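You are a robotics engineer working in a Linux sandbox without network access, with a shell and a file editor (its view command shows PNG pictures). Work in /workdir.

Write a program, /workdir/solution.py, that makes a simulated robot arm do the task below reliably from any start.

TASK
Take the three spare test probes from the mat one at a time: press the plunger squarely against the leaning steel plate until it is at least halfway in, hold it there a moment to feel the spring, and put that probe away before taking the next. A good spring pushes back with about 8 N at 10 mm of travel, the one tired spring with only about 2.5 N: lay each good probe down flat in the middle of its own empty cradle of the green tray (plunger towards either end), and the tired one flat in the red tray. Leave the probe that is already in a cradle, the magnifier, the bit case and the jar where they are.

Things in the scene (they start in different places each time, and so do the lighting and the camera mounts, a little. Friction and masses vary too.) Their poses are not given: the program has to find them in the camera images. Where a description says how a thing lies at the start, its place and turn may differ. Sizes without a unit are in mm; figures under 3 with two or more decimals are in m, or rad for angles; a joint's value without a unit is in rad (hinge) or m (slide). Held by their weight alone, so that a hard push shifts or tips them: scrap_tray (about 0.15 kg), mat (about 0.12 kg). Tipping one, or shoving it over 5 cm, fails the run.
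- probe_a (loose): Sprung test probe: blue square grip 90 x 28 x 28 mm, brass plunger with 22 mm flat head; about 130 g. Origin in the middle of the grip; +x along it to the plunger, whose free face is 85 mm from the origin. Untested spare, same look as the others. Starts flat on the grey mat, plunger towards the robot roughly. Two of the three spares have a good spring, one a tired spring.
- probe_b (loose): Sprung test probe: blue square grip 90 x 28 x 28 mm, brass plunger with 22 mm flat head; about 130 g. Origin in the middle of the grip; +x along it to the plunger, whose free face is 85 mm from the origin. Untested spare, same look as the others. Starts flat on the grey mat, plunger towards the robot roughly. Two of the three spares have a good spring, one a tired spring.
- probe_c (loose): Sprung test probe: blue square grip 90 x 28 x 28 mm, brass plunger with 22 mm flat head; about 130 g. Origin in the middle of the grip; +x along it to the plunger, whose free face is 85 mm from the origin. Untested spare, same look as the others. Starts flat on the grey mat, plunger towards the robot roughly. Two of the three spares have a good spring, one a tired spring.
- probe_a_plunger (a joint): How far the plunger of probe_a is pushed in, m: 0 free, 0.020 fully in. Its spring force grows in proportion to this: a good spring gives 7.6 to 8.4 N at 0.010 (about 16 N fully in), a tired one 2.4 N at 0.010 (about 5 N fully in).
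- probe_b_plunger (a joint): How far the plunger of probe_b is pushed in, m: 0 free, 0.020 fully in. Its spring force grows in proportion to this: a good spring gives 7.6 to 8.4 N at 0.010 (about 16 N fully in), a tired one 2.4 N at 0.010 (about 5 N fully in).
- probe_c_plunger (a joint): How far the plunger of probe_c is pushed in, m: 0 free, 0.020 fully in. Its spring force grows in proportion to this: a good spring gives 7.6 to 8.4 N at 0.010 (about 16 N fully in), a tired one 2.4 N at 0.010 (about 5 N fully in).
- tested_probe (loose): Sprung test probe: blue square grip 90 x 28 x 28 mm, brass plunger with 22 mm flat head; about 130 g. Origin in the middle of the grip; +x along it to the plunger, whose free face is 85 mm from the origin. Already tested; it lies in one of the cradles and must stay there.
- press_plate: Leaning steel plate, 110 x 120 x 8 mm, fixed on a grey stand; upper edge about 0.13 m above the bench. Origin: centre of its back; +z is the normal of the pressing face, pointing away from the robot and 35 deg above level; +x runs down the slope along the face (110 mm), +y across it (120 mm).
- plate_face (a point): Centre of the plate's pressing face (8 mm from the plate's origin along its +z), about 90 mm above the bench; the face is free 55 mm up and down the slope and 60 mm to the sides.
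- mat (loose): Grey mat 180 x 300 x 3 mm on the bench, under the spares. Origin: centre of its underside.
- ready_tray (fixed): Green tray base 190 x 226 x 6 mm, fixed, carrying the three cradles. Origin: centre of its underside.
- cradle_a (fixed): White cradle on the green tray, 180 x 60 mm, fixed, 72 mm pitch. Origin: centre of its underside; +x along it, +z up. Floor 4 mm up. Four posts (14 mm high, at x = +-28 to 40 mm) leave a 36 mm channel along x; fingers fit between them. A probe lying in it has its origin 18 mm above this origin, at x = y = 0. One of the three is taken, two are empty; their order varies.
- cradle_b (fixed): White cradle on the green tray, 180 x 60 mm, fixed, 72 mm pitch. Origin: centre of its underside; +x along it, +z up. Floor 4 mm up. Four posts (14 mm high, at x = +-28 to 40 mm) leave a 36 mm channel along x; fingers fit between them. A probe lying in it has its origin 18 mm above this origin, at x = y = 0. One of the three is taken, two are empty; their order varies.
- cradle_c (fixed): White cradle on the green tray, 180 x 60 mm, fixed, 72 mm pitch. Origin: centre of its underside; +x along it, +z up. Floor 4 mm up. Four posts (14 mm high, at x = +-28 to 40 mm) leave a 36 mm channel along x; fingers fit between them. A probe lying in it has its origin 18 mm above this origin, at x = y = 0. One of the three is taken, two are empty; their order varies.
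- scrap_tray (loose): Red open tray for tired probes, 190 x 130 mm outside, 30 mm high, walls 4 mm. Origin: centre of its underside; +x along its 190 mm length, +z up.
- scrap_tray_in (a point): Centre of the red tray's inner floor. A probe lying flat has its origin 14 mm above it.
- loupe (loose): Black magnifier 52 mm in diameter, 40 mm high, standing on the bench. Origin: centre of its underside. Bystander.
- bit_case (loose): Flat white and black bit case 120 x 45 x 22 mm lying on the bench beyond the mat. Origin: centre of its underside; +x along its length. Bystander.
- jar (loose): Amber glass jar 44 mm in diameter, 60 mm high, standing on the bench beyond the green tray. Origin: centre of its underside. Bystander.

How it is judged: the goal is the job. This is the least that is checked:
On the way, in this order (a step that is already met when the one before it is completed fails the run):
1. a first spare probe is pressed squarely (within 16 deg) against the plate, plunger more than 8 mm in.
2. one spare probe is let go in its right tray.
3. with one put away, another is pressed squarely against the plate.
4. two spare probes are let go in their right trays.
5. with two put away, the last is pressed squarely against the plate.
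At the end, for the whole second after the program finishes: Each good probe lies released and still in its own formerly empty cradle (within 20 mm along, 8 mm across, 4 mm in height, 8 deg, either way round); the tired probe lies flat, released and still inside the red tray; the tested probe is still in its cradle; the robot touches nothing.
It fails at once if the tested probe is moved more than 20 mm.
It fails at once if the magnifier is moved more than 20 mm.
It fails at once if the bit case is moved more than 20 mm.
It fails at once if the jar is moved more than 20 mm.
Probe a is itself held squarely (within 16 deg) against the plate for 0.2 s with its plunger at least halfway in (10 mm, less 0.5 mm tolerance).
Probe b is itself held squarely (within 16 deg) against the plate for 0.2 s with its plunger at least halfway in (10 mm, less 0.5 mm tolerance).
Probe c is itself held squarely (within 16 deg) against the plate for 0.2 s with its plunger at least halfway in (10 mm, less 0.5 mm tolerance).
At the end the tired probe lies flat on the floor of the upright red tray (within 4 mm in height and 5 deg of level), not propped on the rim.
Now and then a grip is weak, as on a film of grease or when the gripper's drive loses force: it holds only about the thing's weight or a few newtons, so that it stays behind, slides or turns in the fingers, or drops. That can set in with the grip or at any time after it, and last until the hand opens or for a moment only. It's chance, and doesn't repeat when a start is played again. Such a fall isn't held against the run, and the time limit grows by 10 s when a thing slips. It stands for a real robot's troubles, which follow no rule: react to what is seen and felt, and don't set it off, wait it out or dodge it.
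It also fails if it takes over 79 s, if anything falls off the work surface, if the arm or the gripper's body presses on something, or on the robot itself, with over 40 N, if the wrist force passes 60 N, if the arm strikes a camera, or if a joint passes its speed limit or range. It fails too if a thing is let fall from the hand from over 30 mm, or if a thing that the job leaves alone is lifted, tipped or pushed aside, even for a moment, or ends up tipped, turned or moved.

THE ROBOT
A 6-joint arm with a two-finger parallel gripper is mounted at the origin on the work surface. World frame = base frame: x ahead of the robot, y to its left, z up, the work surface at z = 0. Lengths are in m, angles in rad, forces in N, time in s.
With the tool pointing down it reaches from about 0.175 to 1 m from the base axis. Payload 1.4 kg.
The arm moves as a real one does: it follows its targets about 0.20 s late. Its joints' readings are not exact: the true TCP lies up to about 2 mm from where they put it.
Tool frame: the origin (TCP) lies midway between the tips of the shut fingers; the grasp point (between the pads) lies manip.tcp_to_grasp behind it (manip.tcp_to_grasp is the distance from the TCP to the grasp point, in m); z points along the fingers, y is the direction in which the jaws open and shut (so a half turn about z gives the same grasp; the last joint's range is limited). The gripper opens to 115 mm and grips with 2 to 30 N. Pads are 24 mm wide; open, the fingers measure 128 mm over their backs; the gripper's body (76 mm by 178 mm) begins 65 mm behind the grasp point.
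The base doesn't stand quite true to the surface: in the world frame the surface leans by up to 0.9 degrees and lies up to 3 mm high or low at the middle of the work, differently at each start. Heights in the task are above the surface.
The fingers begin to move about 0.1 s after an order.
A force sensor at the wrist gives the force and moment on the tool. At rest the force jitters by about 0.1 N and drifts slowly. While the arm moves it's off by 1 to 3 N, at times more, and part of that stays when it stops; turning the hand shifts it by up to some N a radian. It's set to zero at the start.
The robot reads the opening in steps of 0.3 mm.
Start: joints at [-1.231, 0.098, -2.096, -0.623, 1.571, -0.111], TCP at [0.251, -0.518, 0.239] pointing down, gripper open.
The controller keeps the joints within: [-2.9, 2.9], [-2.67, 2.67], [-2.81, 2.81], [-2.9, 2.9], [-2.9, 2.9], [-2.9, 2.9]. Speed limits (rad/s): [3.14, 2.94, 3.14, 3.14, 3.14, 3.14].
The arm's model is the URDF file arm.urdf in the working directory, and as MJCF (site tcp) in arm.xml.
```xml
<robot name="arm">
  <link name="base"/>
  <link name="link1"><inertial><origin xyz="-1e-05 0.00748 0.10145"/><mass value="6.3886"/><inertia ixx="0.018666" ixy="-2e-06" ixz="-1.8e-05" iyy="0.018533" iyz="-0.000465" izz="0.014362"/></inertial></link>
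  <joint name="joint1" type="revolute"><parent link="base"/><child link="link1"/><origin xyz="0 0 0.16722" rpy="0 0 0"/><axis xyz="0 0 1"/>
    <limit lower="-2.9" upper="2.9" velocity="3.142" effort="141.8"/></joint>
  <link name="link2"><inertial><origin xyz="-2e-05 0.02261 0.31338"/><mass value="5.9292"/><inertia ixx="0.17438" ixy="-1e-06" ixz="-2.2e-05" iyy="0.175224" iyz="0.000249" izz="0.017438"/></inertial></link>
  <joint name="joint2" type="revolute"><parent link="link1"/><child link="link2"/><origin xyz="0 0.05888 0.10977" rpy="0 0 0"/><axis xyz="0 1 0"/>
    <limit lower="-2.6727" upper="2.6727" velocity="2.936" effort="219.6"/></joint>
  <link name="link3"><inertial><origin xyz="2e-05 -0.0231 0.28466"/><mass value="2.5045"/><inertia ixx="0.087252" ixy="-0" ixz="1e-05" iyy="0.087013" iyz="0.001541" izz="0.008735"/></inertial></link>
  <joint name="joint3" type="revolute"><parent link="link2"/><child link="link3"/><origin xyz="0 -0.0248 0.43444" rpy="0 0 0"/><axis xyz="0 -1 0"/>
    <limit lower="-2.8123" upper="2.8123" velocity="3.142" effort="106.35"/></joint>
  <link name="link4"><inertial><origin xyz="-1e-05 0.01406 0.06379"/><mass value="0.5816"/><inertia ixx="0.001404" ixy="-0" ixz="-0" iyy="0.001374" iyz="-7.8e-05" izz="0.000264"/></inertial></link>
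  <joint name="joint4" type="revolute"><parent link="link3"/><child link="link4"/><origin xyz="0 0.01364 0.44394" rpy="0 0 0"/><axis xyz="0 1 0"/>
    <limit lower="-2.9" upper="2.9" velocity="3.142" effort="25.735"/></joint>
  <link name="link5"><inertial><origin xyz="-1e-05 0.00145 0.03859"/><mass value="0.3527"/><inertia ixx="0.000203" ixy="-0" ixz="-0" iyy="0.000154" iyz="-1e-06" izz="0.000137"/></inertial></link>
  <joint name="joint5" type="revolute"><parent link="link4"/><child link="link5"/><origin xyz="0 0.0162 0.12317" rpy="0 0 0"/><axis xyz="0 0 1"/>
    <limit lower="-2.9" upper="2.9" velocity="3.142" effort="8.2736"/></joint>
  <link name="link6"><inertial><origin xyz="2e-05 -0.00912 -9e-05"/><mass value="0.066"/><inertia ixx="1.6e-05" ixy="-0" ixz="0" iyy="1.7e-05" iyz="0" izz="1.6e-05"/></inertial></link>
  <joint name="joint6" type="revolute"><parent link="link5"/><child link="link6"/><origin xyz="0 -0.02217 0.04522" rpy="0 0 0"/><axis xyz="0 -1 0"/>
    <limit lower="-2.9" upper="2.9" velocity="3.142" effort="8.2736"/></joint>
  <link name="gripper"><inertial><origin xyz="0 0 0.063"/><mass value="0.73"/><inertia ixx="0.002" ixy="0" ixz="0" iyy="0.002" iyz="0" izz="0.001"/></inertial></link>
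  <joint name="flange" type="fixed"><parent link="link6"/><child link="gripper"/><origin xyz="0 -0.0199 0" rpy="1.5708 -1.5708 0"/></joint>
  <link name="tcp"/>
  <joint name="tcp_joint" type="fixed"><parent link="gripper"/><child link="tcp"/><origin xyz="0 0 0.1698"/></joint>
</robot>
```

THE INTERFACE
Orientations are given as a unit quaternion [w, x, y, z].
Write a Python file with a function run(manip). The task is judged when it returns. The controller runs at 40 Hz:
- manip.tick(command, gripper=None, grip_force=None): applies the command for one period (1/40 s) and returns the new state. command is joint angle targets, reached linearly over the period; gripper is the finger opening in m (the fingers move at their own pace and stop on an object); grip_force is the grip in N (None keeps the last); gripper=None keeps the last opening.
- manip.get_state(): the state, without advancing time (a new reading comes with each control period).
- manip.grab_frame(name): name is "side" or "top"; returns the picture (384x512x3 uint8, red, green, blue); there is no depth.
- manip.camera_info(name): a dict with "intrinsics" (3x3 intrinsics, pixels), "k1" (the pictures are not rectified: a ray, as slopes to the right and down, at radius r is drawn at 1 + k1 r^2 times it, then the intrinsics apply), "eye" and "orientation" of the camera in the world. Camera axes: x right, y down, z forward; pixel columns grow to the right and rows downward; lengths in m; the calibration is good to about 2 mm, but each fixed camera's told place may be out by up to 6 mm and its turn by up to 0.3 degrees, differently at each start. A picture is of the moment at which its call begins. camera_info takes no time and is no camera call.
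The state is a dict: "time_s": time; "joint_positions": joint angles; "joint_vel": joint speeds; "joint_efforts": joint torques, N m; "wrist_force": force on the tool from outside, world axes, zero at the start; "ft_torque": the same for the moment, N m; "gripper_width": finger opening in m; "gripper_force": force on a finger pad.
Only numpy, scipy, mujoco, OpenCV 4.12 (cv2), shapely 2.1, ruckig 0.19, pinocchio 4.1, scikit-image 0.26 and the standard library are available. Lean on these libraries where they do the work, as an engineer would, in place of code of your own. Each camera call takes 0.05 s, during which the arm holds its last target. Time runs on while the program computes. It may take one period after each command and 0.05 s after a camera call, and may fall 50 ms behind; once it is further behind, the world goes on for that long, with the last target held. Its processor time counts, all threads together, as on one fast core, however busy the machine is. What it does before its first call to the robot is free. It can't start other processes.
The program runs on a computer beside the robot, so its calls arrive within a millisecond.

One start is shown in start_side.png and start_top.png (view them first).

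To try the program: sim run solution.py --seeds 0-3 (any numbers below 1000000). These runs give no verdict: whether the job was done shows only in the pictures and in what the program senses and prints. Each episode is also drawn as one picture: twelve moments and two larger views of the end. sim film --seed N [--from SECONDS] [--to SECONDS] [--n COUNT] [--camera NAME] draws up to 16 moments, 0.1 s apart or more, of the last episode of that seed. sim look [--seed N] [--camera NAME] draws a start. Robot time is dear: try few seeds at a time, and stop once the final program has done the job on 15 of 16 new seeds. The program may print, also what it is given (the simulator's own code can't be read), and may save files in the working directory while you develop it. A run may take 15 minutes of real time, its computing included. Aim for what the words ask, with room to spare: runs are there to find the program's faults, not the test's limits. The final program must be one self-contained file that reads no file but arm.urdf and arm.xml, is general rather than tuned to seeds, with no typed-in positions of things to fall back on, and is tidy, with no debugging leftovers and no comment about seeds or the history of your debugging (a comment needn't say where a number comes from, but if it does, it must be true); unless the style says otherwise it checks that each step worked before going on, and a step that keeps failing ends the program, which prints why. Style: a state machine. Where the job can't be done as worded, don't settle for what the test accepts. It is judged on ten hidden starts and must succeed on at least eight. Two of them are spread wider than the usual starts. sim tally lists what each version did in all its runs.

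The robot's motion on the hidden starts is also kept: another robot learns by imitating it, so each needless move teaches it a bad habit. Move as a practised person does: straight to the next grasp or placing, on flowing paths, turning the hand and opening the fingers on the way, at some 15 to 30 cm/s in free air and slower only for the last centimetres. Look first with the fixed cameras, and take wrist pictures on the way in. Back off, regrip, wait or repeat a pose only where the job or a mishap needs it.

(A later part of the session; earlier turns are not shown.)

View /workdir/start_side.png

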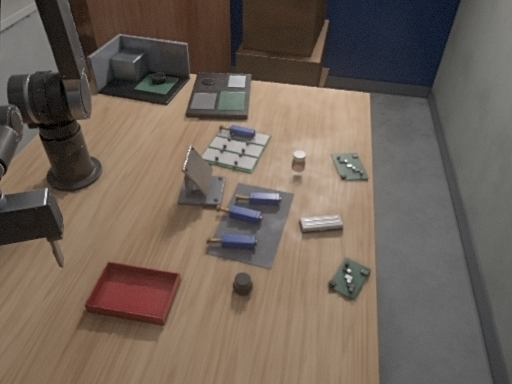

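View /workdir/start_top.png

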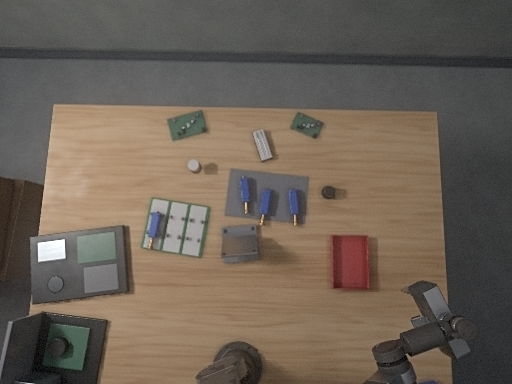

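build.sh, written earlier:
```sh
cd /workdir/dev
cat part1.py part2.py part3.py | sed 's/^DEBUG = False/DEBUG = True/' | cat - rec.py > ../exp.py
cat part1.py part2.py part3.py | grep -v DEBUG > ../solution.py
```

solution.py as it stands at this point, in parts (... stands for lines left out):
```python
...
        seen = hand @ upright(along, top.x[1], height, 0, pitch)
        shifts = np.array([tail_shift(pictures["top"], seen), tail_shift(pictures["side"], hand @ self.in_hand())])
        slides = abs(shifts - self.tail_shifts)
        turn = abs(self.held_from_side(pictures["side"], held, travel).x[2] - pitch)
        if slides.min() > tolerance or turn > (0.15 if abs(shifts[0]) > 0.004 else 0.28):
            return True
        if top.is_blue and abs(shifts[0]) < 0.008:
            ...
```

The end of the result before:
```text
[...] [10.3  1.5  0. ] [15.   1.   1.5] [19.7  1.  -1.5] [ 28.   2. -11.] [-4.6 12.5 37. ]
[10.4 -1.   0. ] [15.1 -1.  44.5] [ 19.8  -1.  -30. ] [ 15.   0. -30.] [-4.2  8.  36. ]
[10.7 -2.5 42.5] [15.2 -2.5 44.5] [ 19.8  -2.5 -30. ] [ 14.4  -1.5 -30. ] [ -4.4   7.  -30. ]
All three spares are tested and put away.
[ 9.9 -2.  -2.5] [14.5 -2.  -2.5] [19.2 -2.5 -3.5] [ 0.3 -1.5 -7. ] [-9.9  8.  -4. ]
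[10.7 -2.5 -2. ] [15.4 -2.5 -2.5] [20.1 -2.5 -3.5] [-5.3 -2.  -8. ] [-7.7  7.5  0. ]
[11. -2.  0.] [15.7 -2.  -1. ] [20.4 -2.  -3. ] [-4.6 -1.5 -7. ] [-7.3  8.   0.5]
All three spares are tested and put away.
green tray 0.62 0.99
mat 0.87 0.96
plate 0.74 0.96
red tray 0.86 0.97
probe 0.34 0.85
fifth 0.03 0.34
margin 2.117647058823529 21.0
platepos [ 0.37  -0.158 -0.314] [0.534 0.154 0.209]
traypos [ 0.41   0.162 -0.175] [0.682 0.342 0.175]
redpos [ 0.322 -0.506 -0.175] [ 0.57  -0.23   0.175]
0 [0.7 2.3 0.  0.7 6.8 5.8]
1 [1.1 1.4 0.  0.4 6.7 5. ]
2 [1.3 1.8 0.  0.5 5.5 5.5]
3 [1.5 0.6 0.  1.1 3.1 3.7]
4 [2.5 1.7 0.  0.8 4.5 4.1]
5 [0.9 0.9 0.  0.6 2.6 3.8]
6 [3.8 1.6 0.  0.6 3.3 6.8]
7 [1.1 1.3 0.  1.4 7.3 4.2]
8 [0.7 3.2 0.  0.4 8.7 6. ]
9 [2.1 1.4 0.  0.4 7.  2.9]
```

```bash
cd /workdir/dev; python3 - <<'E'
s=open('part3.py').read()
s=s.replace('''        turn = abs(self.held_from_side(pictures["side"], held, travel).x[2] - pitch)
''','''        start = self.coarse_held(pictures["side"]) if slides[0] > 0.008 else held
        turn = abs(self.held_from_side(pictures["side"], start, travel).x[2] - pitch)
''').replace('0.15 if abs(shifts[0]) > 0.004 else 0.28','0.15 if abs(shifts[0]) > 0.004 else 0.21')
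open('part3.py','w').write(s)
E
sh build.sh; cd ..; cat solution.py | sed -n 1,420p
```

```bash
cd /workdir; sed -n '560,$p' solution.py
```

```text
"""Test three sprung probes against a leaning plate and sort them into their trays.

Box models of the things are fitted to the pictures of both fixed cameras. A Kalman filter
merges these sightings with sightings of the probe in the hand, which ties the cameras to the
arm and shows whether the probe has slipped. A state machine (class Job) does the work.

Frames. Probe: +x runs from the plunger to the tail. Plate: origin on the bench below the
centre of the face, +x out of the face. Hand: origin at the grasp point, +z up the fingers,
y across the jaws; a hand pose is written (x, y, z, yaw, pitch).
"""
from collections import deque
from dataclasses import dataclass
from itertools import product

import cv2
import numpy as np
import pinocchio as pin
from scipy.linalg import block_diag
from scipy.optimize import least_squares, linear_sum_assignment
from scipy.spatial.transform import Rotation

cv2.setNumThreads(1)

DT = 1 / 40
EYE = np.eye(4)
UP = np.array([0.0, 0.0, 1.0])

PROBE_SIZE = (0.090, 0.028, 0.028)
PROBE_REACH = 0.085                     # from the probe's origin to the plunger's free face
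PLATE_RISE = np.radians(35)
CRADLE_Y = (-0.072, 0.0, 0.072)
ON_MAT, IN_CRADLE, IN_SCRAP = 0.017, 0.024, 0.018   # height of a lying probe's origin
SCRAP_OFFSET = 0.018                    # centres the whole probe, plunger and all, in the red tray
SPRINGS = {"good": 800.0, "tired": 240.0}           # N/m
MISFIT = {"good": 1.2, "tired": 0.55}               # N; a sliding grip can mimic only a tired spring

FIRM_GRIP, LIGHT_GRIP = 30.0, 6.0       # N; a light grip lets the probe pivot
NARROW = 0.033                          # least opening with which a probe is approached
CARRY_HEIGHT = 0.12                     # of the grasp point; clears all but the plate
STANDOFF = 0.014                        # gap to the plate at which the press begins
PRESS_TRAVEL, LEAST_TRAVEL = 0.015, 0.011
ARM_GIVE = 0.00027                      # m/N by which the arm yields along the probe
TRIES = 5                               # grasps of one probe before giving up


class Failure(Exception):
    """The job cannot go on."""


class Dropped(Exception):
    """The fingers have closed on nothing."""


class Blocked(Exception):
    """The hand has met something on its way."""


# ---------------------------------------------------------------- geometry

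def pose(xyz=(0, 0, 0), rotvec=(0, 0, 0)):
    T = np.eye(4)
    T[:3, :3] = pin.exp3(np.array(rotvec, float))
    T[:3, 3] = xyz
    return T


def upright(x, y, z, yaw=0.0, pitch=0.0):
    """Pose without roll: turned by yaw, then pitched about its own y axis."""
    cy, sy, cp, sp = np.cos(yaw), np.sin(yaw), np.cos(pitch), np.sin(pitch)
    return np.array([[cy * cp, -sy, cy * sp, x], [sy * cp, cy, sy * sp, y],
                     [-sp, 0, cp, z], [0, 0, 0, 1]])


def wrap(angle, period=2 * np.pi):
    return (angle + period / 2) % period - period / 2


def coordinates(T, near_yaw=0.0):
    """Inverse of upright(), with the yaw taken nearest to near_yaw."""
    yaw = near_yaw + wrap(np.arctan2(-T[0, 1], T[1, 1]) - near_yaw)
    return np.array([*T[:3, 3], yaw, np.arctan2(-T[2, 0], T[2, 2])])


def apply(T, points):
    return np.asarray(points) @ T[:3, :3].T + T[:3, 3]


inv = np.linalg.inv
HALF_TURN = upright(0, 0, 0, np.pi)
FACE = upright(0, 0, 0.090, 0, -PLATE_RISE)      # in the plate frame; its x is the face's normal

CORNERS = np.array([(x, y, z) for x in (-.5, .5) for y in (-.5, .5) for z in (-.5, .5)])
QUADS = np.array([(0, 1, 3, 2), (4, 6, 7, 5), (0, 4, 5, 1), (2, 3, 7, 6), (0, 2, 6, 4), (1, 5, 7, 3)])


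def box(centre, size, T=EYE):
    return apply(T, CORNERS * size + centre)


# Models are lists of boxes in painting order: later ones hide earlier ones.
SIDES = (-1, 1)
GRIP = np.array([box((0, 0, 0), PROBE_SIZE)])
PLUNGER = np.array([box((-0.063, 0, 0), (0.036, 0.011, 0.011)), box((-0.083, 0, 0), (0.004, 0.02, 0.02))])
PROBE = np.r_[PLUNGER, GRIP]
STUDDED_GRIP = np.r_[GRIP, [box((0.048, 0, 0), (0.006, 0.011, 0.011))]]     # with the brass stud in its tail
STAND = np.array(
    [box((0.0035, 0, 0.006), (0.13, 0.13, 0.012))]
    + [box((0.0535, 0.05 * s, 0.013), (0.009, 0.009, 0.002)) for s in SIDES]
    + [box((-0.034, 0, 0.056), (0.02, 0.06, 0.088)), box((-0.004, 0, 0), (0.008, 0.12, 0.11), FACE)]
    + [box((0.0005, 0.05 * s, 0.045), (0.001, 0.008, 0.008), FACE) for s in SIDES])
READY_TRAY = np.array(
    [box((0, 0, 0.003), (0.19, 0.226, 0.006))]
    + [box((0, y, 0.008), (0.18, 0.06, 0.004)) for y in CRADLE_Y[::-1]])
MAT = np.array([box((0, 0, 0.0015), (0.18, 0.3, 0.003))])
STAND_SOLIDS = STAND[[0, 3, 4]]
POSTS = np.array([box((0.034 * i, y + 0.024 * j, 0.017), (0.012, 0.012, 0.014))
                  for y, i, j in product(CRADLE_Y, SIDES, SIDES)])
SCRAP_TRAY = np.array([box((0, 0, 0.015), (0.19, 0.13, 0.03))])
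SCRAP_WALLS = np.array([box((0.093 * s, 0, 0.015), (0.004, 0.13, 0.03)) for s in SIDES]
                       + [box((0, 0.063 * s, 0.015), (0.19, 0.004, 0.03)) for s in SIDES])
PALM_BOUNDS = np.array([box((0, 0, 0.11), (0.076, 0.178, 0.09))])      # for keeping clear
PALM_SHELL = np.array([box((0, 0, 0.103), (0.05, 0.178, 0.07))])       # as it shows in pictures


def fingers(opening):
    return np.array([box((0, s * (opening / 2 + 0.0035), 0.0268), (0.024, 0.007, 0.0765)) for s in SIDES])


# ---------------------------------------------------------------- pictures

class Camera:
    def __init__(self, info):
        K = np.asarray(info["intrinsics"])
        self.focal, self.centre, self.k1 = np.diag(K)[:2], K[:2, 2], info["k1"]
        self.told = pose(info["eye"], Rotation.from_quat(np.roll(info["orientation"], -1)).as_rotvec())
        self.pose = self.told

    def corrected(self, correction):
        return self.told @ pose(correction[:3], correction[3:])

    def project(self, points, T=None):
        T = self.pose if T is None else T
        local = (points - T[:3, 3]) @ T[:3, :3]
        ray = local[..., :2] / local[..., 2:]
        return ray * (1 + self.k1 * (ray * ray).sum(-1, keepdims=True)) * self.focal + self.centre

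    def visible_quads(self, boxes):
        """For each box, which of its six faces look towards the camera."""
        centres = boxes[:, QUADS].mean(2)
        out, view = centres - boxes.mean(1, keepdims=True), self.pose[:3, 3] - centres
        return (out * view).sum(2) > 0.03 * np.linalg.norm(out, axis=2) * np.linalg.norm(view, axis=2)


class Picture:
    """One frame, split into brightness (sharp) and colour differences (blurred, but quiet)."""
    LUMA_BLUR, COLOUR_BLUR = 0.65, 1.8

    def __init__(self, camera, frame):
        red, green, blue = cv2.split(np.float32(frame))
        self.camera = camera
        self.luma = 0.299 * red + 0.587 * green + 0.114 * blue
        self.soft = cv2.GaussianBlur(self.luma, (0, 0), 1.7)
        self.warm = red - blue
        self.warmth = self.warm / (self.soft + 10)   # about the same in light and shade
        self.magenta = (red + blue) / 2 - green      # near zero on wood, brass and greys


def paint(camera, boxes, visible, pixels, blur):
    """Blurred share of each pixel taken by each visible face, and the share left free."""
    owner, quad = np.nonzero(visible)
    corners = camera.project(boxes)[owner[:, None], QUADS[quad]]
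    normals = (np.roll(corners, -1, 1) - corners)[..., ::-1] * (1, -1)
    normals /= (np.linalg.norm(normals, axis=2, keepdims=True) + 1e-9) * blur
    distance = np.float32(normals @ pixels - (normals * corners).sum(2, keepdims=True))
    inside = np.tanh(distance * (0.798 + 0.0357 * distance * distance)) / 2      # normal cdf - 1/2
    cover = np.maximum(inside[:, :2] + inside[:, 2:], 0).prod(1)
    free = np.ones(pixels.shape[1], np.float32)
    for index in range(len(boxes) - 1, -1, -1):
        mine = owner == index
        taken = cover[mine].sum(0)
        cover[mine] *= free
        free = free * np.maximum(1 - taken, 0)
    return cover, free


class Fit:
    """Fits a moving box model, among still boxes, to a picture.

    Every face gets the flat colour that suits it best, drawn towards the mean of its box; an
    earlier picture may stand for the background. The mode "magenta" compares that channel pixel
    by pixel. The other modes compare the differences between neighbouring pixels, so that
    shading and shadows hardly count.
    """
    MODES = {   # channels and their weights, blur, by differences, margin, noise, pull to the mean
        "magenta": (dict(magenta=1), Picture.COLOUR_BLUR, False, 5, 2.0, 6.0),
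        "soft": (dict(warm=2, magenta=4, soft=1), Picture.COLOUR_BLUR, True, 5, 2.0, 0.1),
        "colour": (dict(warm=2, magenta=4), Picture.COLOUR_BLUR, True, 5, 2.0, 3.0),
        "sharp": (dict(luma=1), Picture.LUMA_BLUR, True, 3, 4.0, 0.2)}

    def __init__(self, picture, mode, model, start, steps, behind=(), front=(), background=None):
        weights, self.blur, self.edges, margin, noise, self.pull = self.MODES[mode]
        self.camera, self.model = picture.camera, model
        start, steps = np.array(start, float), np.array(steps, float)
        boxes = model(start)
        self.visible = self.camera.visible_quads(boxes)
        rows, columns = self.choose_pixels(boxes, margin, picture.luma.shape)

        def channels(source):
            return np.array([weight * getattr(source, name)[rows, columns] for name, weight in weights.items()], float)

        self.seen = self.compared(channels(picture))
        self.front, self.unhidden, front_tie = self.still(front)
        self.behind, uncovered, behind_tie = self.still(behind)
        rest = [*(channels(background) / 50 if background else ()), np.ones(len(rows))]
        self.behind = np.vstack([self.behind, rest * uncovered])
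        self.tie = block_diag(self.tied(self.visible), front_tie, behind_tie, 1e-3 * np.eye(len(rest)))

        # The parameters are counted in steps from an offset, which sets the difference quotients' width.
        result = least_squares(lambda x: self.residual(start + (x - 100) * steps), np.full(len(start), 100.0),
                               diff_step=2e-4, x_scale=0.01, loss="soft_l1", f_scale=noise,
                               max_nfev=10, xtol=3e-4, ftol=1e-4)
        self.x = start + (result.x - 100) * steps
        cover = paint(self.camera, model(self.x), self.visible, self.pixels, self.blur)[0].sum(0)
        core = (cover * self.unhidden) ** 6
        self.in_view = (cover * self.unhidden).sum() / cover.sum()
        self.warmth = core @ picture.warmth[rows, columns] / (core.sum() + 1e-9)
        self.is_blue = self.warmth < -0.12

    def choose_pixels(self, boxes, margin, shape):
        outline = self.camera.project(boxes.reshape(-1, 3))
        mask = np.zeros(shape, np.uint8)
        cv2.fillConvexPoly(mask, cv2.convexHull(np.int32(np.round(outline))), 1)
        mask = cv2.dilate(mask, cv2.getStructuringElement(cv2.MORPH_ELLIPSE, (2 * margin + 1,) * 2))
        if not mask.any():
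            raise Failure("a thing lies outside the pictures")
        left, top, width, height = cv2.boundingRect(mask)
        mask = mask[top:top + height, left:left + width] > 0
        number = np.cumsum(mask).reshape(mask.shape) - 1
        down, across = mask[1:] & mask[:-1], mask[:, 1:] & mask[:, :-1]
        self.pairs = (np.r_[number[1:][down], number[:, 1:][across]],
                      np.r_[number[:-1][down], number[:, :-1][across]])
        rows, columns = np.nonzero(mask) + np.array([[top], [left]])
        self.pixels = np.array([columns, rows], float)
        return rows, columns

    def tied(self, visible):
        """Penalty on the colour differences between the faces of one box."""
        owner = np.nonzero(visible)[0]
        same = owner[:, None] == owner
        return (self.pull + 0.01) * np.eye(len(owner)) - self.pull * same / same.sum(1)

    def still(self, models):
        boxes = np.concatenate([np.zeros((0, 8, 3)), *models])
        outlines = self.camera.project(boxes)
        boxes = boxes[((outlines.max(1) > self.pixels.min(1) - 3) & (outlines.min(1) < self.pixels.max(1) + 3)).all(1)]
        visible = self.camera.visible_quads(boxes)
        return *paint(self.camera, boxes, visible, self.pixels, self.blur), self.tied(visible)

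    def compared(self, rows):
        return rows[:, self.pairs[0]] - rows[:, self.pairs[1]] if self.edges else rows

    def residual(self, x):
        cover, free = paint(self.camera, self.model(x), self.visible, self.pixels, self.blur)
        layers = self.compared(np.vstack([cover * self.unhidden, self.front, self.behind * (free * self.unhidden)]))
        colours = np.linalg.solve(layers @ layers.T + self.tie, layers @ self.seen.T)
        return (colours.T @ layers - self.seen).ravel()


class Plan:
    """The bench within the arm's reach as seen from straight above."""
    CELL = 0.004
    X, Y = np.meshgrid(np.arange(0.15, 0.95, CELL), np.arange(-0.65, 0.65, CELL), indexing="ij")

    def __init__(self, camera, height):
        self.pixels = np.float32(camera.project(np.dstack([self.X, self.Y, np.full_like(self.X, height)])))

    def __call__(self, channel):
        return cv2.remap(channel, self.pixels, None, cv2.INTER_LINEAR, borderMode=cv2.BORDER_REPLICATE)

    @classmethod
    def rectangle(cls, x, y, place, size):
        along = (x - place[0]) * np.cos(place[2]) + (y - place[1]) * np.sin(place[2])
        across = (y - place[1]) * np.cos(place[2]) - (x - place[0]) * np.sin(place[2])
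        return (np.clip((size[0] / 2 - abs(along)) / cls.CELL + 0.5, 0, 1)
                * np.clip((size[1] / 2 - abs(across)) / cls.CELL + 0.5, 0, 1))

    @classmethod
    def match(cls, image, rectangles, yaws, what, least):
        """Best (x, y, yaw) of a pattern of weighted rectangles (x, y, length, width, weight)."""
        reach = int(max(np.hypot(abs(x) + a / 2, abs(y) + b / 2) for x, y, a, b, _ in rectangles) / cls.CELL)
        gx, gy = np.mgrid[-reach:reach + 1, -reach:reach + 1] * cls.CELL
        image = cv2.copyMakeBorder(np.float32(image), *[reach] * 4, cv2.BORDER_REPLICATE)
        found = []
        for yaw in np.radians(yaws):
            pattern = sum(weight * cls.rectangle(gx, gy, (*apply(upright(0, 0, 0, yaw), (x, y, 0))[:2], yaw), size)
                          for x, y, *size, weight in rectangles)
            scores = cv2.matchTemplate(image, np.float32(pattern / pattern[pattern > 0].sum()), cv2.TM_CCORR)
            _, score, _, (j, i) = cv2.minMaxLoc(scores)
            found.append((score, cls.X[i, j], cls.Y[i, j], yaw))
        score, *place = max(found)
        if score < least:
            raise Failure(f"the {what} is not to be seen")
        return np.array(place)


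def find_probes(top):
    """Rough (x, y, yaw) of the four blue grips in the top picture; the yaw is up to a half turn."""
    plan = Plan(top.camera, 0.028)
    blue = np.clip(-plan(top.warmth) / 0.6, 0, 1) * np.clip(plan(top.magenta) / 4, 0, 1)
    found = []
    for _ in range(4):
        found.append(Plan.match(blue, [(0, 0, 0.09, 0.028, 1.5), (0, 0, 0.114, 0.056, -0.5)],
                                range(-90, 90, 10), "probe", 0.1))
        blue *= 1 - Plan.rectangle(Plan.X, Plan.Y, found[-1], (0.104, 0.04))
    return found


def tail_shift(picture, T):
    """How much further back the blue of a probe ends in the picture than it would at T."""
    along = np.arange(0.015, 0.085, 0.0005)
    pixels = np.float32(picture.camera.project(apply(T, along[:, None] * (1, 0, 0))))
    warmth = cv2.remap(picture.warmth, pixels[None], None, cv2.INTER_LINEAR)[0]
    bluest = np.minimum.accumulate(warmth)
    ended = (bluest < -0.12) & (warmth > bluest / 2)
    return along[ended.argmax()] - 0.040 if ended.any() else -0.03     # blur and stud cost the blue 5 mm


def brass_ahead(picture, T):
    """How much yellower than its sides the picture is where a probe at T has its plunger."""
    spots = np.array([[(x, y, 0) for x in np.linspace(-0.083, -0.06, 6)] for y in (0, -0.018, 0.018)])
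    pixels = np.float32(picture.camera.project(apply(T, spots)))
    yellow = (picture.warm - 4 * picture.magenta) / (picture.soft + 10)
    middle, left, right = cv2.remap(yellow, pixels, None, cv2.INTER_LINEAR).mean(1)
    return middle - (left + right) / 2


def find_furniture(top):
    """Rough (x, y, yaw) of the green tray, the mat and the plate in the top picture."""
    plan = Plan(top.camera, 0.01)
    magenta = plan(top.magenta)
    magenta -= np.median(magenta)
    ready = Plan.match(np.clip(-magenta / 10, 0, 1),
                       [(0, y, 0.18, 0.012, 1) for y in (-0.108, -0.036, 0.036, 0.108)]
                       + [(0, y, 0.17, 0.04, -0.42) for y in CRADLE_Y], range(-60, 61, 5), "green tray", 0.3)
    warmth = plan(top.warmth)
    grey = np.clip(2 - 2.5 * warmth / np.median(warmth), 0, 1) * np.clip(3 + magenta / 5, 0, 1)
    grey *= 1 - Plan.rectangle(Plan.X, Plan.Y, ready, (0.2, 0.236))
    mat = Plan.match(grey, [(0, 0, 0.18, 0.3, 2.5), (0, 0, 0.22, 0.34, -1.5)], range(-60, 61, 6), "mat", 0.4)
    grey *= 1 - Plan.rectangle(Plan.X, Plan.Y, mat, (0.19, 0.31))
    # The steel face may mirror the wood, so the foot in front of it and behind it counts most.
    plate = Plan.match(grey, [(0.05, 0, 0.034, 0.125, 1), (-0.052, 0, 0.018, 0.125, 1),
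                              (0.0035, 0, 0.13, 0.13, 1.1), (0.0035, 0, 0.18, 0.18, -0.8)],
                       range(-42, 43, 6), "plate", 0.3)
    return ready, mat, plate


def find_scrap_tray(top):
    """Rough (x, y, yaw) of the red tray in the top picture."""
    red = np.clip(Plan(top.camera, 0.02)(top.magenta) / 10 - 1.5, 0, 1)
    return Plan.match(red, [(0, 0, 0.19, 0.13, 2), (0, 0, 0.22, 0.16, -1)], range(-90, 90, 10), "red tray", 0.4)


# ---------------------------------------------------------------- scene estimate

class Scene:
    """Kalman filter over the cameras' errors, the bench plane, the things and the held probe."""
    MIDDLE = (0.55, 0.0)            # where the bench's height is reckoned

    def __init__(self, cameras):
        self.cameras = cameras
        self.mean, self.cov, self.slots = np.zeros(0), np.zeros((0, 0)), {}
        for name in cameras:
            self.reset(name, np.zeros(6), [0.0035] * 3 + [0.003] * 3)
        self.reset("bench", np.zeros(3), [0.002, 0.009, 0.009])

    def reset(self, name, value, spread):
        if name not in self.slots:
            self.slots[name] = slice(len(self.mean), len(self.mean) + len(value))
            self.mean, self.cov = np.pad(self.mean, (0, len(value))), np.pad(self.cov, (0, len(value)))
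        slot = self.slots[name]
        self.mean[slot] = value
        self.cov[slot, :] = self.cov[:, slot] = 0
        self.cov[slot, slot] = np.diag(np.square(spread))

    def add(self, name, place, height=0.0, lies_flat=True):
        """Starts afresh with a thing at about (x, y, yaw), its origin at height above the bench."""
        free = not lies_flat
        self.reset(name, (*place[:2], height, place[2], 0), (0.03, 0.03, 0.012 * free, 0.3, 0.25 * free))

    def value(self, name, state=None):
        return (self.mean if state is None else state)[self.slots[name]]

    def on_bench(self, place, state=None):
        """World pose of (x, y, height above the bench, yaw, pitch)."""
        level, roll, pitch = self.value("bench", state)
        x, y = place[:2]
        z = level + roll * (y - self.MIDDLE[1]) - pitch * (x - self.MIDDLE[0])
        return pose((x, y, z), (roll, pitch, 0)) @ upright(0, 0, *place[2:])

    def pose(self, name, state=None):
        return self.on_bench(self.value(name, state), state)

    def boxes(self, name, model):
        return apply(self.pose(name), model)

    def update(self, names, mismatch, noise, gate=np.inf):
        """Drives mismatch(state) towards zero, unless it is over gate standard deviations."""
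        miss = mismatch(self.mean)
        H = np.zeros((len(miss), len(self.mean)))
        for index in np.r_[tuple(self.slots[name] for name in names)]:
            nudged = self.mean.copy()
            nudged[index] += 1e-6
            H[:, index] = (mismatch(nudged) - miss) / 1e-6
        weight = inv(H @ self.cov @ H.T + np.diag(np.square(noise)))
        surprise = np.sqrt(miss @ weight @ miss)
        if surprise > gate:
            return False
        gain = self.cov @ H.T @ weight
        self.mean = self.mean - gain @ miss
        self.cov = self.cov - gain @ H @ self.cov
```

```text
        goal = pin.SE3(upright(*target) @ inv(self.hand_in_tool))
        for _ in range(40):
            pin.framesForwardKinematics(self.model, self.data, joints)
            error = pin.log6(self.data.oMf[self.tcp].actInv(goal)).vector
            if np.linalg.norm(error) < 1e-5:
                return joints
            J = pin.computeFrameJacobian(self.model, self.data, joints, self.tcp)
            step = J.T @ np.linalg.solve(J @ J.T + 1e-6 * np.eye(6), error)
            joints = joints + step * min(1, 0.3 / abs(step).max())
        return None

    def can_take(self, target):
        """Whether the hand gets to target with joint range to spare, the wrist clear of plate and base."""
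        heading = np.arctan2(target[1], target[0])
        joints = self.solve(target, np.r_[heading, self.joints[1:5], heading - target[3]])
        if joints is None or (self.LIMITS - abs(joints)).min() < 0.1:
            return False
        wrist = self.data.oMi[4].translation
        return wrist[2] > 0.19 and np.hypot(*wrist[:2]) > 0.17

    def links(self):
        """Rough boxes round the arm's links, for telling what it hides."""
        hand = self.hand()
        ends = [self.data.oMi[i].translation.copy() for i in (3, 4, 6)] + [apply(hand, (0, 0, 0.13))]
        boxes = []
        for a, b, thickness in zip(ends, ends[1:], (0.12, 0.09, 0.06)):
            x, y, z = b - a
            along = upright(*(a + b) / 2, np.arctan2(y, x), -np.arctan2(z, np.hypot(x, y)))
            boxes.append(box((0, 0, 0), (np.linalg.norm(b - a) + 0.06, thickness, thickness), along))
        return np.r_[apply(hand, np.r_[fingers(self.width), PALM_SHELL]), boxes]

    def tick(self, target=None):
        """Commands the hand pose for one period, or for more where a joint would be too fast."""
        goal = self.joints
        if target is not None:
            goal, self.target = self.solve(target, self.joints), np.array(target)
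            if goal is None or (abs(goal) > self.LIMITS).any():
                raise Failure("the way leads out of the arm's reach")
        periods = 1 + int(abs(goal - self.joints).max() / self.STEP)
        for joints in np.linspace(self.joints, goal, periods + 1)[1:]:
            self.state = self.manip.tick(joints, gripper=self.opening, grip_force=self.grip)
            self.loads.append(np.r_[self.state["wrist_force"], self.state["ft_torque"]])
        self.joints = goal
        if self.holding and self.width < 0.022:
            self.holding = False
            raise Dropped

    def wait(self, seconds):
        for _ in range(round(seconds / DT)):
            self.tick()

    def settle(self, within):
        """Waits, but not for long, until the hand has caught up with its target."""
        for _ in range(16):
            if np.linalg.norm(self.hand()[:3, 3] - self.target[:3]) < within:
                break
            self.tick()

    def follow(self, poses):
        """Runs through the poses; gives way and raises Blocked if the hand is pushed back hard."""
        for index, target in enumerate(poses):
            self.tick(target)
            ahead = poses[min(index + 4, len(poses) - 1)] - target
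            push = self.force() - self.force_offset
            self.force_offset += 0.03 * push
            if np.linalg.norm(push) > 17 and push @ ahead[:3] <= 0:
                self.tick(coordinates(self.hand(), target[3]) + (*push * 0.0002, 0, 0))
                raise Blocked

    def grab(self, name, camera):
        self.state = self.manip.get_state()
        return Picture(camera, self.manip.grab_frame(name))


# ---------------------------------------------------------------- the job

def fit_spring(depths, forces):
    """Explains the force along the probe by one of the two springs.

    Depth is counted from where contact is expected. Returns the kind of spring, the depth at
    which contact began and the misfit in N.
    """
    onsets = np.arange(-0.012, 0.012, 0.00025)
    travel = np.maximum(np.array(depths) - onsets[:, None], 0)
    options = []
    for kind, rate in SPRINGS.items():
        misfit = (np.array(forces) - rate * travel).std(1)
        cost = min(len(depths), 20) * (misfit / 0.3) ** 2 + (onsets / 0.003) ** 2
        options.append((cost.min(), kind, onsets[cost.argmin()], misfit[cost.argmin()]))
    return min(options)[1:]


@dataclass
class Spare:
    name: str
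    home: np.ndarray            # (x, y, height, yaw, pitch) where it lay on the mat
    spring: str = None          # "good" or "tired" once it is tested
    cradle: float = None        # y in the green tray of the cradle that it was laid in
    put_away: bool = False
    grasps: int = 0


class Job:
    """The state machine. Every state is a method that returns the next state.

    survey -> approach -> grasp -> present -> press -> put_away -> approach ... -> finish
    A probe that has slipped in the fingers goes through put_back, a lost one through search.
    """
    PROBE_NOISE = {"top": (0.35, 0.45, 0.02), "side": (1.2, 1.0, 0.05)}
    BARE_HAND = surface_points(np.r_[PALM_BOUNDS, fingers(0.06)], 0.02)
    FINGER_POINTS = surface_points(fingers(NARROW))
    PALM_POINTS = surface_points(PALM_BOUNDS)
    PROBE_POINTS = surface_points(PROBE, 0.02)

    def __init__(self, manip):
        self.arm = Arm(manip)
        self.cameras = {name: Camera(manip.camera_info(name)) for name in ("top", "side")}
        self.scene = Scene(self.cameras)
        self.spares, self.empty_cradles = [], []
        self.probe = None               # the spare being worked on
        self.unchecked = None           # the spare last put away, until it has been seen in place
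        self.reversed = False           # whether the plunger points along the hand's +x
        self.way_out = UP               # direction in which the hand leaves its present place
        self.tail_shifts = (0, 0)       # of the held probe at the last look, from the top and the side
        self.knocks = 0
        self.backgrounds = {}           # each camera's first picture

    def run(self):
        state = self.survey
        while state:
            try:
                state = state()
            except Dropped:
                self.report("lost from the fingers")
                state = self.search
            except Blocked:
                self.report("the hand met something")
                state = self.recover

    def report(self, text):
        print(f"{self.arm.state['time_s']:5.1f} s  {self.probe.name}: {text}")

    # ------------------------------------------------------------ seeing

    def pictures(self):
        return {view: self.arm.grab(view, camera) for view, camera in self.cameras.items()}

    def lying_probes(self, but=None):
        names = ["tested probe"] + [spare.name for spare in self.spares]
        return [name for name in names if name != but]

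    def backdrop(self, but):
        """The coloured things that may show round the probe named but."""
        return ([self.scene.boxes(*thing) for thing in (("mat", MAT), ("green tray", READY_TRAY), ("red tray", SCRAP_TRAY))]
                + [self.scene.boxes(name, GRIP) for name in self.lying_probes(but)])

    def fit_lying(self, picture, name, model, modes, free=(0, 1, 3), **still):
        """Fits the free coordinates of a thing on the bench, in one mode after the other."""
        place, free = self.scene.value(name).copy(), list(free)

        def placed(x):
            place[free] = x
            return self.scene.on_bench(place)

        for mode in modes:
            fit = Fit(picture, mode, lambda x: apply(placed(x), model), place[free],
                      np.array([0.003, 0.003, 0.003, 0.04, 0.04])[free], **still)
            fitted = placed(fit.x)
        return fit, fitted

    def take_in(self, view, name, fitted, noise):
        return self.scene.sight(view, name, lambda state: self.scene.pose(name, state), fitted, noise)

    def fit_probe(self, picture, name, free=(0, 1, 3), front=()):
        return self.fit_lying(picture, name, GRIP, ["colour"], free,
                              behind=self.backdrop(name), front=front)

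    def sight_probe(self, view, picture, name, **options):
        fit, fitted = self.fit_probe(picture, name, **options)
        return fit.is_blue and self.take_in(view, name, fitted, self.PROBE_NOISE[view])

    def seen_across(self, name):
        """The coordinates of a freely lying probe that the side camera can tell apart."""
        sight = self.scene.pose(name)[:3, 3] - self.cameras["side"].pose[:3, 3]
        end_on = abs(np.cos(self.scene.value(name)[3] - np.arctan2(sight[1], sight[0]))) > 0.8
        return (0, 2) if end_on else (0, 2, 4)

    def orient_probe(self, pictures, name, bias):
        """Settles at which end the plunger is; bias favours the present guess."""
        T = self.scene.pose(name)
        if sum(brass_ahead(p, T) - brass_ahead(p, T @ HALF_TURN) for p in pictures.values()) + bias < 0:
            x, y, height, yaw, pitch = self.scene.value(name)
            self.scene.reset(name, (x, y, height, wrap(yaw + np.pi), -pitch), (0.002, 0.002, 0.002, 0.02, 0.02))

    def in_hand(self, state=None):
        """Pose of the held probe in the hand's frame."""
        along, height, pitch = self.scene.value("held", state)
        T = upright(along, 0, height, 0, pitch)
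        return T @ HALF_TURN if self.reversed else T

    def fit_held(self, picture, model, placed, start, steps):
        """Fits the held probe, whose pose in the hand is placed(x), between the fingers."""
        hand = self.arm.hand()
        both = apply(hand, fingers(self.arm.width))
        far, near = both[np.argsort(-np.linalg.norm(both.mean(1) - picture.camera.pose[:3, 3], axis=1))]
        moved = [self.scene.boxes(spare.name, GRIP) for spare in self.spares if spare.grasps and spare is not self.probe]
        gone = [apply(self.scene.on_bench(spare.home), GRIP) for spare in self.spares if spare.grasps]
        turn = HALF_TURN if self.reversed else EYE
        fit = Fit(picture, "colour", lambda x: apply(hand @ placed(x) @ turn, model), start, steps,
                  behind=gone + moved + [[far]], front=[[near], apply(hand, PALM_SHELL)],
                  background=self.backgrounds[picture.camera])
        return fit

    def held_from_side(self, picture, start, travel=0.0):
        plunger = PLUNGER.copy()
        plunger[..., 0] = np.minimum(plunger[..., 0] + travel, -PROBE_SIZE[0] / 2)
        return self.fit_held(picture, np.r_[plunger, STUDDED_GRIP], lambda x: upright(x[0], 0, x[1], 0, x[2]),
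                             start, (0.003, 0.003, 0.04))

    def coarse_held(self, picture):
        """The (along, height, pitch) in the hand that covers most blue, whatever slip there was."""
        hand = self.arm.hand()
        blue = np.clip(-picture.warmth / 0.25, 0, 1) - 0.3
        for corners in np.concatenate([apply(hand, np.r_[fingers(self.arm.width), PALM_SHELL])]
                                      + [self.scene.boxes(name, GRIP) for name in self.lying_probes(self.probe.name)]):
            cv2.fillConvexPoly(blue, cv2.convexHull(np.int32(np.round(picture.camera.project(corners)))), 0)
        spots = np.array(list(product(np.linspace(-0.04, 0.04, 9), [0], (-0.011, 0, 0.011))))
        options = [(slide * np.cos(pitch) + sink * np.sin(pitch), sink * np.cos(pitch) - slide * np.sin(pitch), pitch)
                   for pitch in self.scene.value("held")[2] + np.radians(range(-100, 61, 10))
                   for slide in np.arange(-0.03, 0.041, 0.007) for sink in (-0.018, -0.011, -0.004, 0.003)]
        points = np.array([apply(upright(x, 0, z, 0, pitch), spots) for x, z, pitch in options])
        pixels = np.float32(picture.camera.project(apply(hand, points)))
        return np.array(options[cv2.remap(blue, pixels, None, cv2.INTER_LINEAR).sum(1).argmax()])

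    def has_slipped(self, tolerance, travel=0.0):
        """Looks whether the probe before the plate has slid or turned since the last look.

        Glare can fool one camera, so both must agree unless the turn is gross. A probe that sits
        right ties the top camera to the arm.
        """
        pictures, hand = self.pictures(), self.arm.hand()
        along, height, pitch = held = self.scene.value("held")
        top = self.fit_held(pictures["top"], STUDDED_GRIP, lambda x: upright(*x, height, 0, pitch),
                            (along, 0), (0.003, 0.003))
        seen = hand @ upright(along, top.x[1], height, 0, pitch)
        shifts = np.array([tail_shift(pictures["top"], seen), tail_shift(pictures["side"], hand @ self.in_hand())])
        slides = abs(shifts - self.tail_shifts)
        start = self.coarse_held(pictures["side"]) if slides[0] > 0.008 else held
        turn = abs(self.held_from_side(pictures["side"], start, travel).x[2] - pitch)
        if slides.min() > tolerance or turn > (0.15 if abs(shifts[0]) > 0.004 else 0.21):
            return True
        if top.is_blue and abs(shifts[0]) < 0.008:
            self.scene.sight("top", "held", lambda state: hand @ self.in_hand(state), seen @ upright(shifts[0], 0, 0),
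                             (0.35, 0.7, 1.0), gate=4)
        self.tail_shifts = [tail_shift(picture, hand @ self.in_hand()) for picture in pictures.values()]
        return False

    def find_in_hand(self):
        """Finds anew how the probe sits in the fingers."""
        picture = self.arm.grab("side", self.cameras["side"])
        self.scene.reset("held", self.held_from_side(picture, self.coarse_held(picture)).x, (0.004, 0.004, 0.1))

    def lies_right(self, spare, T):
        """Whether a spare at T is where it belongs. Notes which cradle it is in."""
        if spare.spring == "tired":
            ends = apply(inv(self.scene.pose("red tray")) @ T, [(-PROBE_REACH, 0, 0), (0.05, 0, 0)])
            return (abs(ends[:, :2]) < (0.092, 0.052)).all()
        x, y, height, yaw, pitch = coordinates(inv(self.scene.pose("green tray")) @ T)
        cradle = min(self.free_cradles(spare), key=lambda middle: abs(middle - y), default=np.inf)
        if (spare.spring != "good" or abs(x) > 0.014 or abs(y - cradle) > 0.007 or abs(wrap(yaw, np.pi)) > 0.12
                or height > IN_CRADLE + 0.005 or abs(pitch) > 0.1):
            return False
        spare.cradle = cradle
        return True

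    def check_last_placing(self):
        """Looks whether the spare last put away lies right; if not, it is the next to be fetched."""
        spare, self.unchecked = self.unchecked, None
        for view, camera in self.cameras.items() if spare else ():
            picture = self.arm.grab(view, camera)
            fit, fitted = self.fit_probe(picture, spare.name, front=[self.arm.links()])
            if fit.in_view < 0.7:
                continue
            if fit.is_blue and self.lies_right(spare, fitted):
                self.take_in(view, spare.name, fitted, self.PROBE_NOISE[view])
                return True
            self.probe, spare.put_away, spare.cradle = spare, False, None
< truncated lines 288-407 >
...if above < -0.008:
                break
            target[2] -= DT * np.clip(5 * (target[2] - floor), 0.011, 0.04)
            arm.tick(target)
        return above

    def lay_down(self, rest):
        """Lays the held probe down at the pose rest. Returns how far above it touched."""
        arm, in_hand = self.arm, self.in_hand()
        level = self.hand_for(rest, in_hand)
        pitch = np.clip(level[4], np.radians(-9), np.radians(24))
        askew = (pitch - level[4]) * (-1 if self.reversed else 1)
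        # What the hand's lean cannot make up for, the probe makes up by pivoting on its lower end.
        end = upright(-PROBE_REACH, 0, -0.011) if askew < 0 else upright(0.045, 0, -0.014)
        arc = np.array([np.r_[apply(rest @ end @ upright(0, 0, 0, 0, angle) @ inv(end), inv(in_hand)[:3, 3]), level[3], pitch]
                        for angle in np.linspace(askew, 0, 30)])
        self.travel(arc[0] + (0, 0, 0.016, 0, 0), arrival=0.04, stop=False)
        if abs(askew) > 0.1:
            arm.grip = LIGHT_GRIP
            arm.follow(timed(np.r_[np.linspace(arm.target, arc[0], 20)[:-1], arc[:-2]], top_speed=0.08))
            self.scene.reset("held", coordinates(inv(upright(*arc[-1])) @ rest @ (HALF_TURN if self.reversed else EYE))[[0, 2, 4]],
                             (0.01, 0.01, 0.1))
        above = self.feel_down(arc[-1, 2])
        if self.probe.grasps == 1 and abs(askew) <= 0.1 and -0.008 < above < 0.007:
            self.note_floor(rest, above)
        return above

    def note_floor(self, rest, above):
        """Corrects the bench plane by the height at which the probe touched down."""
        scene, hand = self.scene, self.arm.hand()
        bench = (*rest[:2, 3], 0, 0, 0)
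        hand[2, 3] = (rest @ inv(self.in_hand()))[2, 3] + above
        height = rest[2, 3] - scene.on_bench(bench)[2, 3]
        scene.update(("held", "bench"), lambda state: (
            (hand @ self.in_hand(state))[2:3, 3] - scene.on_bench(bench, state)[2, 3] - height), [0.001], gate=3.5)

    def let_go(self, height):
        """Opens the fingers and notes where the probe now lies."""
        arm = self.arm
        place = coordinates(arm.hand() @ self.in_hand())
        arm.holding, arm.grip, arm.opening = False, FIRM_GRIP, 0.048
        self.scene.reset(self.probe.name, (*place[:2], height, place[3], 0), (0.003, 0.001, 0, 0.02, 0))
        for _ in range(40):
            arm.tick()
            if arm.width > 0.034:
                return
        raise Failure("the fingers do not open")

    # ------------------------------------------------------------ states

    def survey(self):
        scene, pictures = self.scene, self.pictures()
        self.backgrounds = {picture.camera: picture for picture in pictures.values()}
        ready, mat, plate = find_furniture(pictures["top"])
        scene.add("mat", mat)
        scene.add("green tray", ready)
        scene.add("plate", plate)
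        scene.add("red tray", find_scrap_tray(pictures["top"]))
        scene.reset("face offset", [0.0], [0.002])      # how much sooner the plate is felt than seen
        tested, *spares = sorted(find_probes(pictures["top"]), key=lambda place: np.linalg.norm(place[:2] - ready[:2]))
        scene.add("tested probe", tested, IN_CRADLE)
        for number, place in enumerate(spares, 1):
            scene.add(f"spare {number}", place, ON_MAT)
            self.spares.append(Spare(f"spare {number}", None))

        _, fitted = self.fit_lying(pictures["top"], "red tray", SCRAP_TRAY, ["magenta"])
        self.take_in("top", "red tray", fitted, (0.8, 0.8, 0.03))
        for name in self.lying_probes():
            if not self.sight_probe("top", pictures["top"], name):
                raise Failure(f"{name} cannot be made out")
        for view, picture in pictures.items():
            probes = [scene.boxes(name, PROBE) for name in self.lying_probes()]
            for name, model, first, still in (
                    ("mat", MAT, ["soft", "soft"], dict(front=probes + [scene.boxes("plate", STAND_SOLIDS)])),
                    ("plate", STAND, ["soft"], dict(behind=[scene.boxes("green tray", READY_TRAY)] + probes)),
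                    ("green tray", READY_TRAY, ["magenta"], dict(front=probes + [scene.boxes("plate", STAND_SOLIDS)]))):
                _, fitted = self.fit_lying(picture, name, model, first + ["sharp"], **still)
                if not self.take_in(view, name, fitted, (0.25, 0.25, 0.008)) and view == "top":
                    raise Failure(f"the {name} cannot be made out")

        taken = (inv(scene.pose("green tray")) @ scene.pose("tested probe"))[1, 3]
        self.empty_cradles = [y for y in CRADLE_Y if abs(y - taken) > 0.02]
        if len(self.empty_cradles) != 2:
            raise Failure("the tested probe is not in a cradle")
        for spare in self.spares:
            self.orient_probe(pictures, spare.name, bias=0.1)
            spare.home = scene.value(spare.name).copy()
        return self.choose

    def choose(self):
        waiting = [spare for spare in self.spares if not spare.put_away]
        if not waiting:
            return self.finish
        self.probe = min(waiting, key=lambda spare: (
            spare is not self.probe, np.linalg.norm(self.scene.value(spare.name)[:2] - self.arm.target[:2])))
        return self.approach

    def approach(self):
        self.probe.grasps += 1
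        if self.probe.grasps > TRIES:
            raise Failure(f"{self.probe.name} could not be handled in {TRIES} tries")
        target, opening, self.reversed = self.plan_grasp()
        self.travel(target, opening=opening)
        return self.grasp if self.check_last_placing() else self.search

    def grasp(self):
        arm, scene, name = self.arm, self.scene, self.probe.name
        arm.settle(0.0045)
        opening, arm.opening = arm.opening, 0.0
        for _ in range(30):
            arm.tick()
            if arm.state["gripper_force"] > 0.8 * FIRM_GRIP or arm.width < 0.022:
                break
        if not 0.025 < arm.width < 0.032 or arm.state["gripper_force"] < 0.5 * FIRM_GRIP:
            self.report("no proper grip")
            arm.opening = opening
            arm.wait(0.35)
            return self.search
        arm.holding, self.tail_shifts = True, (0, 0)

        hand, turn = arm.hand(), HALF_TURN if self.reversed else EYE

        def as_it_lay(state):
            return coordinates(inv(hand) @ scene.pose(name, state) @ turn)[[0, 2, 4]]

        scene.reset("held", as_it_lay(scene.mean), (0.05, 0.05, 0.5))
        scene.update(("held", "bench", name), lambda state: scene.value("held", state) - as_it_lay(state),
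                     (0.0007, 0.0005, 0.01))
        along, _, pitch = scene.value("held")
        if self.reversed or abs(along) > 0.012 or not np.radians(-26) < pitch < np.radians(14):
            self.report("this grip does not suit the job")
            return self.put_back
        return self.put_away if self.probe.spring else self.present

    def present(self):
        """Brings the probe before the plate and checks how it sits in the fingers."""
        self.travel(self.facing_plate(STANDOFF + 0.004, self.in_hand()), (self.scene.pose("plate") @ FACE)[:3, 0])
        self.arm.settle(0.004)
        if self.has_slipped(0.007) or self.arm.state["gripper_force"] < 0.5 * FIRM_GRIP:
            self.report("the grip is not holding")
            return self.slipped
        return self.press

    def press(self):
        """Pushes until the force shows enough travel, holds, and judges the spring."""
        arm, scene = self.arm, self.scene
        touch = self.facing_plate(scene.value("face offset")[0], self.in_hand())
        normal = (scene.pose("plate") @ FACE)[:3, 0]
        depth = start = (touch - arm.target)[:3] @ normal
        aside = arm.target - touch + np.r_[normal * start, 0, 0]
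        depths, forces, held, speed = [], [], 0.0, 0.0
        while held < 0.55:
            depths.append((touch[:3] - arm.hand()[:3, 3]) @ normal)
            forces.append(arm.force() @ normal)
            spring, onset, misfit = fit_spring(depths, forces)
            goal = min(onset + PRESS_TRAVEL * (1 + SPRINGS[spring] * ARM_GIVE), 0.026)
            if misfit > MISFIT[spring] + 0.2 or forces[-1] - forces[0] > 18:
                goal = depth
            speed = np.clip(6 * (goal - depth), 0, min(speed + 0.01, 0.045 if depth < 0 else 0.035))
            depth += speed * DT
            held = held + DT if speed < 0.012 else 0.0
            arm.tick(touch + aside * (1 - smoothstep((depth - start) / 0.01)) - np.r_[normal * depth, 0, 0])

        travel = np.mean(depths[-8:]) - onset
        push = np.mean(forces[-8:]) - np.mean(forces[:max(np.sum(np.array(depths) < onset), 1)])
        if (misfit > MISFIT[spring] or min(travel, push / SPRINGS[spring]) < LEAST_TRAVEL
                or self.has_slipped(0.005, travel)):
            self.report(f"{push:.1f} N at {travel * 1000:.0f} mm, but the probe has not stayed put in the fingers")
            return self.slipped
        self.report(f"{push:.1f} N at {travel * 1000:.0f} mm: {spring}")
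        if sum(spare.spring == spring for spare in self.spares) >= (2 if spring == "good" else 1):
            self.report(f"that would be one {spring} spring too many")
            return self.slipped
        self.probe.spring = spring

        contact = upright(*touch)
        contact[:3, 3] -= normal * onset
        scene.update(("held", "bench", "plate", "face offset"), lambda state: (
            (inv(scene.pose("plate", state) @ FACE) @ contact @ self.in_hand(state))[:1, 3]
            - PROBE_REACH - scene.value("face offset", state)), [0.0008 if spring == "good" else 0.0015], gate=4)
        return self.put_away

    def put_away(self):
        probe = self.probe
        if probe.spring == "tired":
            rest, height = self.in_scrap_tray(), IN_SCRAP
        else:
            def merit(y):
                target = self.hand_for(self.in_cradle(y), self.in_hand())
                return min(self.palm_room(target), 0.006), -np.linalg.norm(target[:3] - self.arm.target[:3])

            probe.cradle = max(self.free_cradles(probe), key=merit)
            rest, height = self.in_cradle(probe.cradle), IN_CRADLE
        for _ in range(4):
            above = self.lay_down(rest)
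            if above < (0.0105 if probe.spring == "good" else 0.025):
                self.let_go(height)
                probe.put_away, self.unchecked = True, probe
                self.report("put away")
                return self.choose
            if above > 0.018:
                break
            self.report("landed on a post")
            rest = rest @ upright(0, -0.004 * self.arm.touched_side(), 0)
        self.report("does not come down flat")
        probe.cradle = None
        return self.recover

    def slipped(self):
        self.find_in_hand()
        return self.put_back

    def put_back(self):
        """Lays the probe on its old place on the mat, to take it afresh."""
        for turn in (0, 0.5, -0.5, 1.0, -1.0):
            rest = self.scene.on_bench(self.probe.home + (0, 0, 0, turn, 0))
            if self.arm.can_take(self.hand_for(rest, self.in_hand()) * (1, 1, 1, 1, 0)):
                break
        dangled = abs(self.scene.value("held")[2]) > 0.5    # then it may have swept other probes aside
        self.lay_down(rest)
        self.let_go(ON_MAT)
        return self.resurvey if dangled else self.search

    def recover(self):
        """Backs away from whatever was met, and finds out where the probe is."""
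        self.knocks += 1
        if self.knocks > 3:
            raise Failure("the hand keeps meeting something")
        self.rise(CARRY_HEIGHT)
        if not self.arm.holding:
            return self.resurvey
        self.arm.settle(0.004)
        return self.slipped

    def search(self):
        """Lifts the hand a little and looks for the probe where it last lay."""
        arm, name = self.arm, self.probe.name
        arm.opening, arm.grip, self.probe.cradle = max(arm.opening, 0.048), FIRM_GRIP, None
        place = self.scene.value(name).copy()
        if abs(place[2] - ON_MAT) < 1e-4 and np.linalg.norm(arm.target[:2] - place[:2]) < 0.1:
            if arm.target[2] < 0.09:
                self.rise(0.1)
            arm.settle(0.01)
            picture = arm.grab("side", self.cameras["side"])
            fit, fitted = self.fit_probe(picture, name, front=[arm.links()])
            moved = coordinates(inv(self.scene.pose(name)) @ fitted)
            if fit.is_blue and fit.in_view > 0.7 and abs(moved[0]) < 0.015 and abs(moved[1]) < 0.008 and abs(moved[3]) < 0.15:
                self.scene.reset(name, place, (0.01, 0.005, 0, 0.1, 0))
                self.take_in("side", name, fitted, self.PROBE_NOISE["side"])
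                return self.approach
        return self.resurvey

    def resurvey(self):
        """Clears the cameras' view and finds all probes anew, however they lie."""
        arm, scene = self.arm, self.scene
        self.travel(arm.home, arrival=0.3)
        arm.settle(0.03)
        pictures = self.pictures()
        scene.add("red tray", find_scrap_tray(pictures["top"]))
        _, fitted = self.fit_lying(pictures["top"], "red tray", SCRAP_TRAY, ["magenta"])
        self.take_in("top", "red tray", fitted, (0.8, 0.8, 0.03))

        names, found = self.lying_probes(), find_probes(pictures["top"])
        distance = np.array([[np.linalg.norm(scene.value(name)[:2] - place[:2]) for place in found] for name in names])
        distance[names.index(self.probe.name)] = 0      # it is whichever the others leave over
        shifted = []
        for row, column in zip(*linear_sum_assignment(distance)):
            name, (x, y, yaw) = names[row], found[column]
            old_yaw = scene.value(name)[3]
            if name == self.probe.name or distance[row, column] > 0.008 or abs(wrap(yaw - old_yaw, np.pi)) > 0.2:
                scene.add(name, (x, y, old_yaw + wrap(yaw - old_yaw, np.pi)), IN_CRADLE, lies_flat=False)
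                shifted.append(name)
        for name in shifted:
            if not self.sight_probe("top", pictures["top"], name):
                raise Failure(f"{name} cannot be made out")
            self.sight_probe("side", pictures["side"], name, free=self.seen_across(name))
            self.orient_probe(pictures, name, bias=0.0)
        for spare in self.spares:
            if spare.name in shifted:
                spare.cradle = None
                spare.put_away = self.lies_right(spare, scene.pose(spare.name))
        self.unchecked = None
        return self.choose

    def finish(self):
        self.rise(0.15)
        self.arm.settle(0.005)
        if not self.check_last_placing():
            return self.resurvey
        print("All three spares are tested and put away.")
        return None


def run(manip):
    try:
        Job(manip).run()
    except Failure as failure:
        print("Stopped:", failure)
```

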